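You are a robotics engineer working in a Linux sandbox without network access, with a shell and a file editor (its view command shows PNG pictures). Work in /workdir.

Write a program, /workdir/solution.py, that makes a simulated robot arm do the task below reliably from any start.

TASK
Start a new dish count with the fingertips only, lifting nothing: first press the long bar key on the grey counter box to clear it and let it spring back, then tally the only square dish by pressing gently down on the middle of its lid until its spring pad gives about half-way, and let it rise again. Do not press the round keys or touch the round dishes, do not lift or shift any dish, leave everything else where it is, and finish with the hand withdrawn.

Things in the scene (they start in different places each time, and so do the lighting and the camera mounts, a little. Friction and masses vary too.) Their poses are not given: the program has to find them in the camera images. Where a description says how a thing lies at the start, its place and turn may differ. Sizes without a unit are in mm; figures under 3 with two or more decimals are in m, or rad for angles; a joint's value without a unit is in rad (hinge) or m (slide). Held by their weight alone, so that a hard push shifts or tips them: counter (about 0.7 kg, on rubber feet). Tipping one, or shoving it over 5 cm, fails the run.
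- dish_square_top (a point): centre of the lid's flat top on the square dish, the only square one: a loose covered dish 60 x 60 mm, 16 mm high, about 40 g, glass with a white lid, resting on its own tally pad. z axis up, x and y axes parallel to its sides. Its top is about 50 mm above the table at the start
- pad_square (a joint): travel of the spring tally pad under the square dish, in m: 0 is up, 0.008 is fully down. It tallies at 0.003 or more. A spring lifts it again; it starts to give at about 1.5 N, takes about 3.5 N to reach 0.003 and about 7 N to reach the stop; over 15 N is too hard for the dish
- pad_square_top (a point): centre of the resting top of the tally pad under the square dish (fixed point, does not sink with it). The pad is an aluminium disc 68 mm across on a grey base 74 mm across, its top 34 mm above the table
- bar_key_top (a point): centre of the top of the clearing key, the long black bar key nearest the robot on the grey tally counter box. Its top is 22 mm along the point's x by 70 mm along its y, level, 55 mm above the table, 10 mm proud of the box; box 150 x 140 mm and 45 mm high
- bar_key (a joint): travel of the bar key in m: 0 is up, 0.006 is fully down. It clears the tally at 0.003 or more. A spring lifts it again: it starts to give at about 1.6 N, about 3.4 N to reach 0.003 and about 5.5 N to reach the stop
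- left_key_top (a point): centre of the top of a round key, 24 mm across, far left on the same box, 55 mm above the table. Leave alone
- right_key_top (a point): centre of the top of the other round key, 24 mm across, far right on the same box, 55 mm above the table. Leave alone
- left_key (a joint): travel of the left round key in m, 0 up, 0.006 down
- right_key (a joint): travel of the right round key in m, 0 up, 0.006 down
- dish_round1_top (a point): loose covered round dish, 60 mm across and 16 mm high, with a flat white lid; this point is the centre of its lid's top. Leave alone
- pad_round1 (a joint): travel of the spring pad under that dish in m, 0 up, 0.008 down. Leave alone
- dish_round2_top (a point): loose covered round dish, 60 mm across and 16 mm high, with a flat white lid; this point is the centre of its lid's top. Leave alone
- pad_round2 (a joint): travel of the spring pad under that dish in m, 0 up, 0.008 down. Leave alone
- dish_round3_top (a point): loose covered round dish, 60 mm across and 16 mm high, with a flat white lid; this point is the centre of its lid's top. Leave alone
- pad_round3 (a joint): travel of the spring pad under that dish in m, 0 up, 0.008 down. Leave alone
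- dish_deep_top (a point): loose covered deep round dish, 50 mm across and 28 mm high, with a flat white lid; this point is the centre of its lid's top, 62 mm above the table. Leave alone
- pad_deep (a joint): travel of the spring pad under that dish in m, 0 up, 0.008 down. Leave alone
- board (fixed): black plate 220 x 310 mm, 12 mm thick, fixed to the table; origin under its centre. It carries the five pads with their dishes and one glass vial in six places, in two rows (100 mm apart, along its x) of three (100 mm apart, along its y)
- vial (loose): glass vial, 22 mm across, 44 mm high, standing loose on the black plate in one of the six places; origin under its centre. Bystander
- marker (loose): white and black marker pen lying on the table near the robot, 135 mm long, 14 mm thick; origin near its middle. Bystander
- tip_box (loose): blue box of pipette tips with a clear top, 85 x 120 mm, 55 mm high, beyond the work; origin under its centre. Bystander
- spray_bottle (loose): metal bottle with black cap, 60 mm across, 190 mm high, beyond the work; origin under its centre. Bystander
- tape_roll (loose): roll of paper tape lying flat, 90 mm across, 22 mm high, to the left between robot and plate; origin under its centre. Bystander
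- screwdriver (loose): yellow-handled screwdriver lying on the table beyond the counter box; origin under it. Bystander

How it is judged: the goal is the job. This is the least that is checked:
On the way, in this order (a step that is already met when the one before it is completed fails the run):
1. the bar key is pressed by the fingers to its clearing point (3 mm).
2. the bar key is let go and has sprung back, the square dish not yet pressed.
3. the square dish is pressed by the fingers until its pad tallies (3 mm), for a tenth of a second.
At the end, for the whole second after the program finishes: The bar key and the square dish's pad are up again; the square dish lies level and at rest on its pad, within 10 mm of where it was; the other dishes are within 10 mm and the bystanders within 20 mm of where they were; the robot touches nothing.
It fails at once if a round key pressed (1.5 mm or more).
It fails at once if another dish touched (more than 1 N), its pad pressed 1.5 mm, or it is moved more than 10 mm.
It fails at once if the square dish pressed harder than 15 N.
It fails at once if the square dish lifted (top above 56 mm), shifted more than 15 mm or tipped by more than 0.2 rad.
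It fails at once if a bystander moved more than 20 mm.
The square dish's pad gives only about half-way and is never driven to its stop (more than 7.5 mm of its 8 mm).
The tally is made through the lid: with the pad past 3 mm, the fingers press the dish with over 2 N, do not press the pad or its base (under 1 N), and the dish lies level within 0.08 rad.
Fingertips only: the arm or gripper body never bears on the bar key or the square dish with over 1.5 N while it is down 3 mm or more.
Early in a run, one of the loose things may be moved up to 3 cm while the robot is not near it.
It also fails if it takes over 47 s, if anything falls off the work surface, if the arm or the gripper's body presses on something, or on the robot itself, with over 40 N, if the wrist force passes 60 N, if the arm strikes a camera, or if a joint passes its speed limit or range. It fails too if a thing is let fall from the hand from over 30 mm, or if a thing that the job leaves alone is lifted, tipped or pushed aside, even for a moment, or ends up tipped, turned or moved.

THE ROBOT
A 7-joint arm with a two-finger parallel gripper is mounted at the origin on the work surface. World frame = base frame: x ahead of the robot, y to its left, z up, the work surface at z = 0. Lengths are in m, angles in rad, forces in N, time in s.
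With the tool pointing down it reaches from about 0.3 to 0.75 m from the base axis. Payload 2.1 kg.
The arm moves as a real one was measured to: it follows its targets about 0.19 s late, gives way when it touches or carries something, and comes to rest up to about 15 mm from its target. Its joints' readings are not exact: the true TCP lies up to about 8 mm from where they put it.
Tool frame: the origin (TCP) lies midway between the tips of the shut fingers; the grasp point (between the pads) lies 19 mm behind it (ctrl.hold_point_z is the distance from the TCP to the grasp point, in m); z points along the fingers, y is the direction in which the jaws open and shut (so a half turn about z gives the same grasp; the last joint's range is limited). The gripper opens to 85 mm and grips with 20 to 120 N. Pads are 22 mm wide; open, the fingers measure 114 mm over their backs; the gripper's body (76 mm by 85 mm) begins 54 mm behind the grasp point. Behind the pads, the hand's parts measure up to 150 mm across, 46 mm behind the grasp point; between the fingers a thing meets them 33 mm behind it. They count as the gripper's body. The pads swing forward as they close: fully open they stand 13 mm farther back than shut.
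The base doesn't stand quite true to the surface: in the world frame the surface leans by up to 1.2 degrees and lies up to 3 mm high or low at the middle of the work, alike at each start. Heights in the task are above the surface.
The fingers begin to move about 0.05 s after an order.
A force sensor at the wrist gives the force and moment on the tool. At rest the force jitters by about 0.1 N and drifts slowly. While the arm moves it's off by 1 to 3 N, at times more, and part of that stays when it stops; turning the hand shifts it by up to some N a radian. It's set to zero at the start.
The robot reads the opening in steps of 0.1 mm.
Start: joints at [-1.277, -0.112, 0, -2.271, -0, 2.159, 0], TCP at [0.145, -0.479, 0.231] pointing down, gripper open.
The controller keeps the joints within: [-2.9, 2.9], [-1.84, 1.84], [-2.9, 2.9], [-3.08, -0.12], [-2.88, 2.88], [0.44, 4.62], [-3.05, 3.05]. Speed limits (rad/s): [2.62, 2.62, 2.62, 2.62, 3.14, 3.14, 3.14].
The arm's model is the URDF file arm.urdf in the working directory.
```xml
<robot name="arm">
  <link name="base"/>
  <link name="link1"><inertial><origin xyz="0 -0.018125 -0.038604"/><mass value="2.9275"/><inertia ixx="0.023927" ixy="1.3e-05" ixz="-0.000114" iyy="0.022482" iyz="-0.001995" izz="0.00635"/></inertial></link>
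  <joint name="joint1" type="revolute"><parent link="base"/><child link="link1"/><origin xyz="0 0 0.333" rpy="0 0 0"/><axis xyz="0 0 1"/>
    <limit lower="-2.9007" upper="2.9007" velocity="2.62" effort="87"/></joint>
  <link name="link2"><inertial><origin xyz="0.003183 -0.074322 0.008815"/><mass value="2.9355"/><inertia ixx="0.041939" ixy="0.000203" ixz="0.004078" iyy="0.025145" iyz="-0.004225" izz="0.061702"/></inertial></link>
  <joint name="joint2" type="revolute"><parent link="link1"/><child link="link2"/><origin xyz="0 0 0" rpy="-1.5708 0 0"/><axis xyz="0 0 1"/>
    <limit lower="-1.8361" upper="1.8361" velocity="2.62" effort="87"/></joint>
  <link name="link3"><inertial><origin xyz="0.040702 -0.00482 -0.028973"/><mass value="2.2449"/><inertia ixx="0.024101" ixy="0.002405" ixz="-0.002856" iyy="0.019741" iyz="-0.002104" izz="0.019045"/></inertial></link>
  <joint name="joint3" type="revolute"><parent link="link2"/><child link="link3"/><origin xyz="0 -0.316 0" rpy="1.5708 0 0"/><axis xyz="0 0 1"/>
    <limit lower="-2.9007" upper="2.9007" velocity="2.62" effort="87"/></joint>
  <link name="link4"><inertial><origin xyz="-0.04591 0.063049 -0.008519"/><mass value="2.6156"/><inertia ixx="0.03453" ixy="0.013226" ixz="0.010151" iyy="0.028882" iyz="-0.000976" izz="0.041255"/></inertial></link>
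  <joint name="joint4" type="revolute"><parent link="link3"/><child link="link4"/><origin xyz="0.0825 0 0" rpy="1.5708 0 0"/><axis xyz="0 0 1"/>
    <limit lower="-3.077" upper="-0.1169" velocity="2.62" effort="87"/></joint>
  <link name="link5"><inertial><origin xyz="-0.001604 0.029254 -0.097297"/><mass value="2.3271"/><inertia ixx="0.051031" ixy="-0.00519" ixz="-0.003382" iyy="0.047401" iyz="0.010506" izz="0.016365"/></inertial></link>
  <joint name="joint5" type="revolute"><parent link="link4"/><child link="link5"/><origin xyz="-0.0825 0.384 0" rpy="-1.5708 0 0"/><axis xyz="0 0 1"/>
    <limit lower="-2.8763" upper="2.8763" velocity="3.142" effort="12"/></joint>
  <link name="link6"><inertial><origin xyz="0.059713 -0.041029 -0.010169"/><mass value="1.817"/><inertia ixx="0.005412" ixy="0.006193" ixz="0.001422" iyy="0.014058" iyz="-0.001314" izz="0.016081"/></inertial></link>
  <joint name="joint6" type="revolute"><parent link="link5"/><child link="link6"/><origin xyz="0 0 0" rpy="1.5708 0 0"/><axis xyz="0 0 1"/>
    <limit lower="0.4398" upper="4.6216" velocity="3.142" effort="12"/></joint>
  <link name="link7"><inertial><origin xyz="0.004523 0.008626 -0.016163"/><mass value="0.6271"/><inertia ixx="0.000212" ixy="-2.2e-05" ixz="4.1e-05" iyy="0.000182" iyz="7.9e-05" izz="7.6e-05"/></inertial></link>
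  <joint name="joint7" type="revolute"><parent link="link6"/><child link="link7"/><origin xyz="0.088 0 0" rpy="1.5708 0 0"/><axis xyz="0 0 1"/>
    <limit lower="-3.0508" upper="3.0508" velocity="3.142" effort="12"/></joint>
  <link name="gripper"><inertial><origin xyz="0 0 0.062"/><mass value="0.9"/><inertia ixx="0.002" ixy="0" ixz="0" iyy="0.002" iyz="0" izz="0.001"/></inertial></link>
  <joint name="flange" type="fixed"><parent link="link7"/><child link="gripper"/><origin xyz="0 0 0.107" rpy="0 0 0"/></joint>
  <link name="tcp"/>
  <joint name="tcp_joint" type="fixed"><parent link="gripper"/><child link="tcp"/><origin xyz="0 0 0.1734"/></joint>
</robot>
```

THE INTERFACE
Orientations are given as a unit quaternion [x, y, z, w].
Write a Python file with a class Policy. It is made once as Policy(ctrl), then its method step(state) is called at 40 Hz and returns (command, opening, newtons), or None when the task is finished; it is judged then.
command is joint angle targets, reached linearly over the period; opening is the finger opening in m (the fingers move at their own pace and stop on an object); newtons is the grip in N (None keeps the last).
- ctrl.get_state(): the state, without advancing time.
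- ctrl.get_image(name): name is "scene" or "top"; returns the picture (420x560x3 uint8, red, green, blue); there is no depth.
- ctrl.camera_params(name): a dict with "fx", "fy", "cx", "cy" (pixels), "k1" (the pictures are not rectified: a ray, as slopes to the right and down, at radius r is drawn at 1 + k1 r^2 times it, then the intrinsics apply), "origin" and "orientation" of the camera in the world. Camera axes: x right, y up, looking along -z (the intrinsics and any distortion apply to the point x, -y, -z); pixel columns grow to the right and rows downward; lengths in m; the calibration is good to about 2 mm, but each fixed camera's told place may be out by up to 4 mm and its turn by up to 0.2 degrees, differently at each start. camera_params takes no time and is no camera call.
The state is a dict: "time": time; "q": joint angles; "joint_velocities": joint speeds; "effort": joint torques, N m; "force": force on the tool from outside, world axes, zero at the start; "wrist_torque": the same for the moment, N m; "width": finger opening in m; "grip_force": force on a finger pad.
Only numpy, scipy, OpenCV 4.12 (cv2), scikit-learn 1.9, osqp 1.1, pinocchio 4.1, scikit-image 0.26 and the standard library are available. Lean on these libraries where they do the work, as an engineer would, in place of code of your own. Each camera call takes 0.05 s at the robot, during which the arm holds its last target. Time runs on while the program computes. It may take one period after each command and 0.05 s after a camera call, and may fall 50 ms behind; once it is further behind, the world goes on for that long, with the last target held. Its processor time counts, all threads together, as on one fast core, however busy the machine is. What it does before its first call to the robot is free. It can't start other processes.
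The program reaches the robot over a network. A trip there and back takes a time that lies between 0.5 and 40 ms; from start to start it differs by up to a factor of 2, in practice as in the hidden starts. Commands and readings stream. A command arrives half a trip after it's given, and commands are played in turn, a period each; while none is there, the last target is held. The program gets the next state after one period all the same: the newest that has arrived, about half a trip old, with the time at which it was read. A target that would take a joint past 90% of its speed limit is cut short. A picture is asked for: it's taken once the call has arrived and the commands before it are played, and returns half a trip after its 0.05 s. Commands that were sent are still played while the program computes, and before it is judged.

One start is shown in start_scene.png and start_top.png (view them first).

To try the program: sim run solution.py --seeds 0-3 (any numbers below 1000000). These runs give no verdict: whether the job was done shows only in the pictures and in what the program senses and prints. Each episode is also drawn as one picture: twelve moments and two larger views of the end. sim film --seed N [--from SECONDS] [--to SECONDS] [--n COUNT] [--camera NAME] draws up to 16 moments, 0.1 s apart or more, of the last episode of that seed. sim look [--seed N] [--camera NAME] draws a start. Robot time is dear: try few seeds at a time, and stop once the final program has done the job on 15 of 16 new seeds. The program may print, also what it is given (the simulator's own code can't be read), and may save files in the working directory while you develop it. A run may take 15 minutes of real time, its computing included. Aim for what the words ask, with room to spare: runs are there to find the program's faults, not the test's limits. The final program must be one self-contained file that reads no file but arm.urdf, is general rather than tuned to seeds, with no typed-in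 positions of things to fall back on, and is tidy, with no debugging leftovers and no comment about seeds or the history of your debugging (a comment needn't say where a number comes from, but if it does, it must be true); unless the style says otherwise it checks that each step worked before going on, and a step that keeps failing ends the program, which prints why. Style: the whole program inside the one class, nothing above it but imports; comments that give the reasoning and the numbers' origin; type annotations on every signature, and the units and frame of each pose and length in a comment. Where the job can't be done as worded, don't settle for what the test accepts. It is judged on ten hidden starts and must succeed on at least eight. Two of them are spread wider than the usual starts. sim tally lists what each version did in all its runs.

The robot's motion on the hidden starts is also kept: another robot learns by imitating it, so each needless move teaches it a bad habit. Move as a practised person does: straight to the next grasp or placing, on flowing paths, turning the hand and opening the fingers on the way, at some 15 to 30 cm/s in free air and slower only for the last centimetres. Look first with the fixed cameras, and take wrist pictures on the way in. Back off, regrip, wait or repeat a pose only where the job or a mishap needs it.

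View /workdir/start_scene.png

View /workdir/start_top.png

```bash
cd /workdir; ls -la; sim --help; sim run --help; sim look --help; sim film --help; nproc
```

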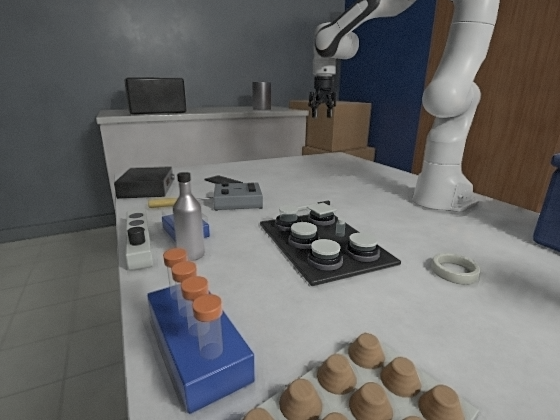

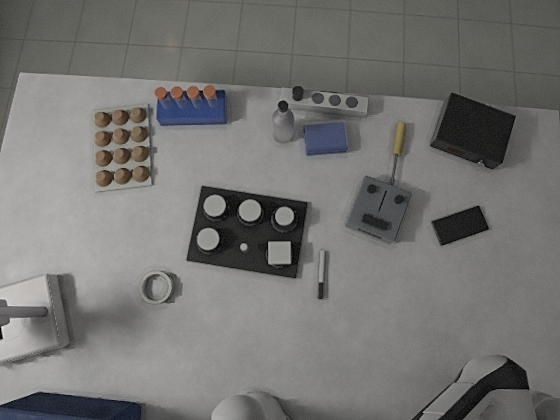

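```text
total 616
drwxr-xr-x  3 agent agent   4096 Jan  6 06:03 .
drwxr-xr-x 23 root  root    4096 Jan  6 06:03 ..
-rw-r--r--  1 agent agent   3548 Jan  1  1970 arm.urdf
drwxr-xr-x  2 agent agent   4096 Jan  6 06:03 pics
-rw-r--r--  1 agent agent 303173 Jan  1  1970 start_scene.png
-rw-r--r--  1 agent agent 303601 Jan  1  1970 start_top.png
usage: sim [-h] {run,look,film,tally} ...

positional arguments:
  {run,look,film,tally}

options:
  -h, --help            show this help message and exit
usage: sim run [-h] [--seeds SEEDS] [--film] program

positional arguments:
  program

options:
  -h, --help     show this help message and exit
  --seeds SEEDS
  --film
usage: sim look [-h] [--seed SEED] [--camera CAMERA]

options:
  -h, --help       show this help message and exit
  --seed SEED
  --camera CAMERA
usage: sim film [-h] [--seed SEED] [--from START] [--to STOP] [--n N]
                [--camera CAMERA]

options:
  -h, --help       show this help message and exit
  --seed SEED
  --from START
  --to STOP
  --n N
  --camera CAMERA
4
```

```bash
cd /workdir; for s in 0 1 2 3 4 5; do sim look --seed $s --camera top; done; sim look --seed 0; ls -la pics; sim tally; python3 -c "import cv2,pinocchio,matplotlib;print('ok')"; python3 -c "import mujoco"
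```

```text
picture: /workdir/pics/look_1.png
picture: /workdir/pics/look_2.png
picture: /workdir/pics/look_3.png
picture: /workdir/pics/look_4.png
picture: /workdir/pics/look_5.png
picture: /workdir/pics/look_6.png
picture: /workdir/pics/look_7.png
total 2096
drwxr-xr-x 2 agent agent   4096 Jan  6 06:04 .
drwxr-xr-x 3 agent agent   4096 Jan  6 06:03 ..
-rw-r--r-- 1 agent agent 305155 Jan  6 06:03 look_1.png
-rw-r--r-- 1 agent agent 308511 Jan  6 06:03 look_2.png
-rw-r--r-- 1 agent agent 306537 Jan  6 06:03 look_3.png
-rw-r--r-- 1 agent agent 304116 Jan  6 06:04 look_4.png
-rw-r--r-- 1 agent agent 298357 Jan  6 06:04 look_5.png
-rw-r--r-- 1 agent agent 303419 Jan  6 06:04 look_6.png
-rw-r--r-- 1 agent agent 298687 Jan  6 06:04 look_7.png
no runs yet
Traceback (most recent call last):
  File "<string>", line 1, in <module>
    import cv2,pinocchio,matplotlib;print('ok')
    ^^^^^^^^^^^^^^^^^^^^^^^^^^^^^^^
ModuleNotFoundError: No module named 'matplotlib'
```

```bash
cd /workdir; python3 -c "
import cv2,numpy as np
ims=[cv2.imread(f'pics/look_{i}.png') for i in range(1,7)]
print(ims[0].shape)
cv2.imwrite('/tmp/m.png',np.vstack([np.hstack(ims[:3]),np.hstack(ims[3:])]))
"
cat > probe.py <<'E'
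import numpy as np, pickle, time
class Policy:
    def __init__(s, ctrl):
        s.c=ctrl
        d={n:dict(p=ctrl.camera_params(n), im=[ctrl.get_image(n) for _ in range(2)]) for n in ('top','scene')}
        print({n:d[n]['p'] for n in d}, ctrl.get_state(), ctrl.hold_point_z, [a for a in dir(ctrl) if a[0]!='_'])
        pickle.dump(d,open(f'data/p{time.time_ns()}.pkl','wb'))
    def step(s,st): return None
E
mkdir -p data; sim run probe.py --seeds 0-1; ls data
```

View /tmp/m.png

```text
(420, 560, 3)
seed 0: ran (1.56 s)
  peaks (forces smoothed over 0.04 s; joint_speed as a share of its limit): {'wrist_N': 0.05, 'joint_speed': 0.0}
  printed:
    {'top': {'fx': 425.3277947416408, 'fy': 425.3277947416408, 'cx': 281.9299292522175, 'cy': 212.03309105388783, 'k1': -0.05285562383779186, 'origin': array([ 0.28390743, -0.02848685,  1.18923541]), 'orientation': array([ 0.07442076, -0.08704646, -0.69349115,  0.71130478])}, 'scene': {'fx': 318.5361462502681, 'fy': 318.5361462502681, 'cx': 279.5618910906339, 'cy': 206.63882997188622, 'k1': -0.04320659560692172, 'origin': array([0.92366019, 0.62995318, 0.35181057]), 'orientation': array([0.14203564, 0.54920838, 0.79604904, 0.21095487])}} {'time': 0.25, 'q': array([-1.27698315e+00, -1.12491156e-01, -8.33744669e-06, -2.27308548e+00,
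           -1.17135403e-05,  2.15927541e+00,  2.08007135e-06]), 'joint_velocities': array([-1.22711782e-03, -8.23731299e-04,  9.81055265e-05, -3.85597356e-03,
           -6.10426452e-04, -6.86726683e-04,  2.53569356e-04]), 'effort': array([ 2.37959387e-02, -2.71672402e+01, -6.30916659e-02,  2.29041659e+01,
            6.52836087e-01,  2.40734901e+00,  4.66710512e-02]), 'force': array([-0.05074486, -0.1208536 ,  0.00403315]), 'wrist_torque': array([-0.00633955, -0.00418066, -0.01244912]), 'grip_force': 0.0, 'width': 0.085375} 0.0187 ['PlanningError', 'camera_params', 'get_image', 'get_state', 'hold_point_z']
seed 1: ran (1.56 s)
  peaks (forces smoothed over 0.04 s; joint_speed as a share of its limit): {'wrist_N': 0.05, 'joint_speed': 0.0}
  printed:
    {'top': {'fx': 425.3277947416408, 'fy': 425.3277947416408, 'cx': 281.9299292522175, 'cy': 212.03309105388783, 'k1': -0.05285562383779186, 'origin': array([ 0.28581121, -0.00884219,  1.17239136]), 'orientation': array([-0.07354914,  0.09396364,  0.73874626, -0.66333651])}, 'scene': {'fx': 318.5361462502681, 'fy': 318.5361462502681, 'cx': 279.5618910906339, 'cy': 206.63882997188622, 'k1': -0.04320659560692172, 'origin': array([0.90693669, 0.65015268, 0.35375894]), 'orientation': array([0.11757609, 0.55094   , 0.80153437, 0.20045856])}} {'time': 0.25, 'q': array([-1.27699721e+00, -1.12487410e-01,  1.80446685e-05, -2.27307010e+00,
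            1.80938805e-07,  2.15928219e+00,  7.87665131e-06]), 'joint_velocities': array([ 8.18749016e-04,  1.39940996e-04,  3.75306455e-05,  1.12893163e-04,
           -1.09307137e-03, -6.08536570e-04, -2.68882828e-04]), 'effort': array([  0.03098787, -27.15652161,  -0.05634538,  22.90471951,
             0.66162621,   2.42024197,   0.05273578]), 'force': array([-0.0071061 ,  0.00673305, -0.20219035]), 'wrist_torque': array([7.69426765e-05, 2.64103518e-03, 3.21335443e-03]), 'grip_force': 0.0, 'width': 0.085375} 0.0187 ['PlanningError', 'camera_params', 'get_image', 'get_state', 'hold_point_z']
2 run
p1799215478564149531.pkl
p1799215478832855975.pkl
```

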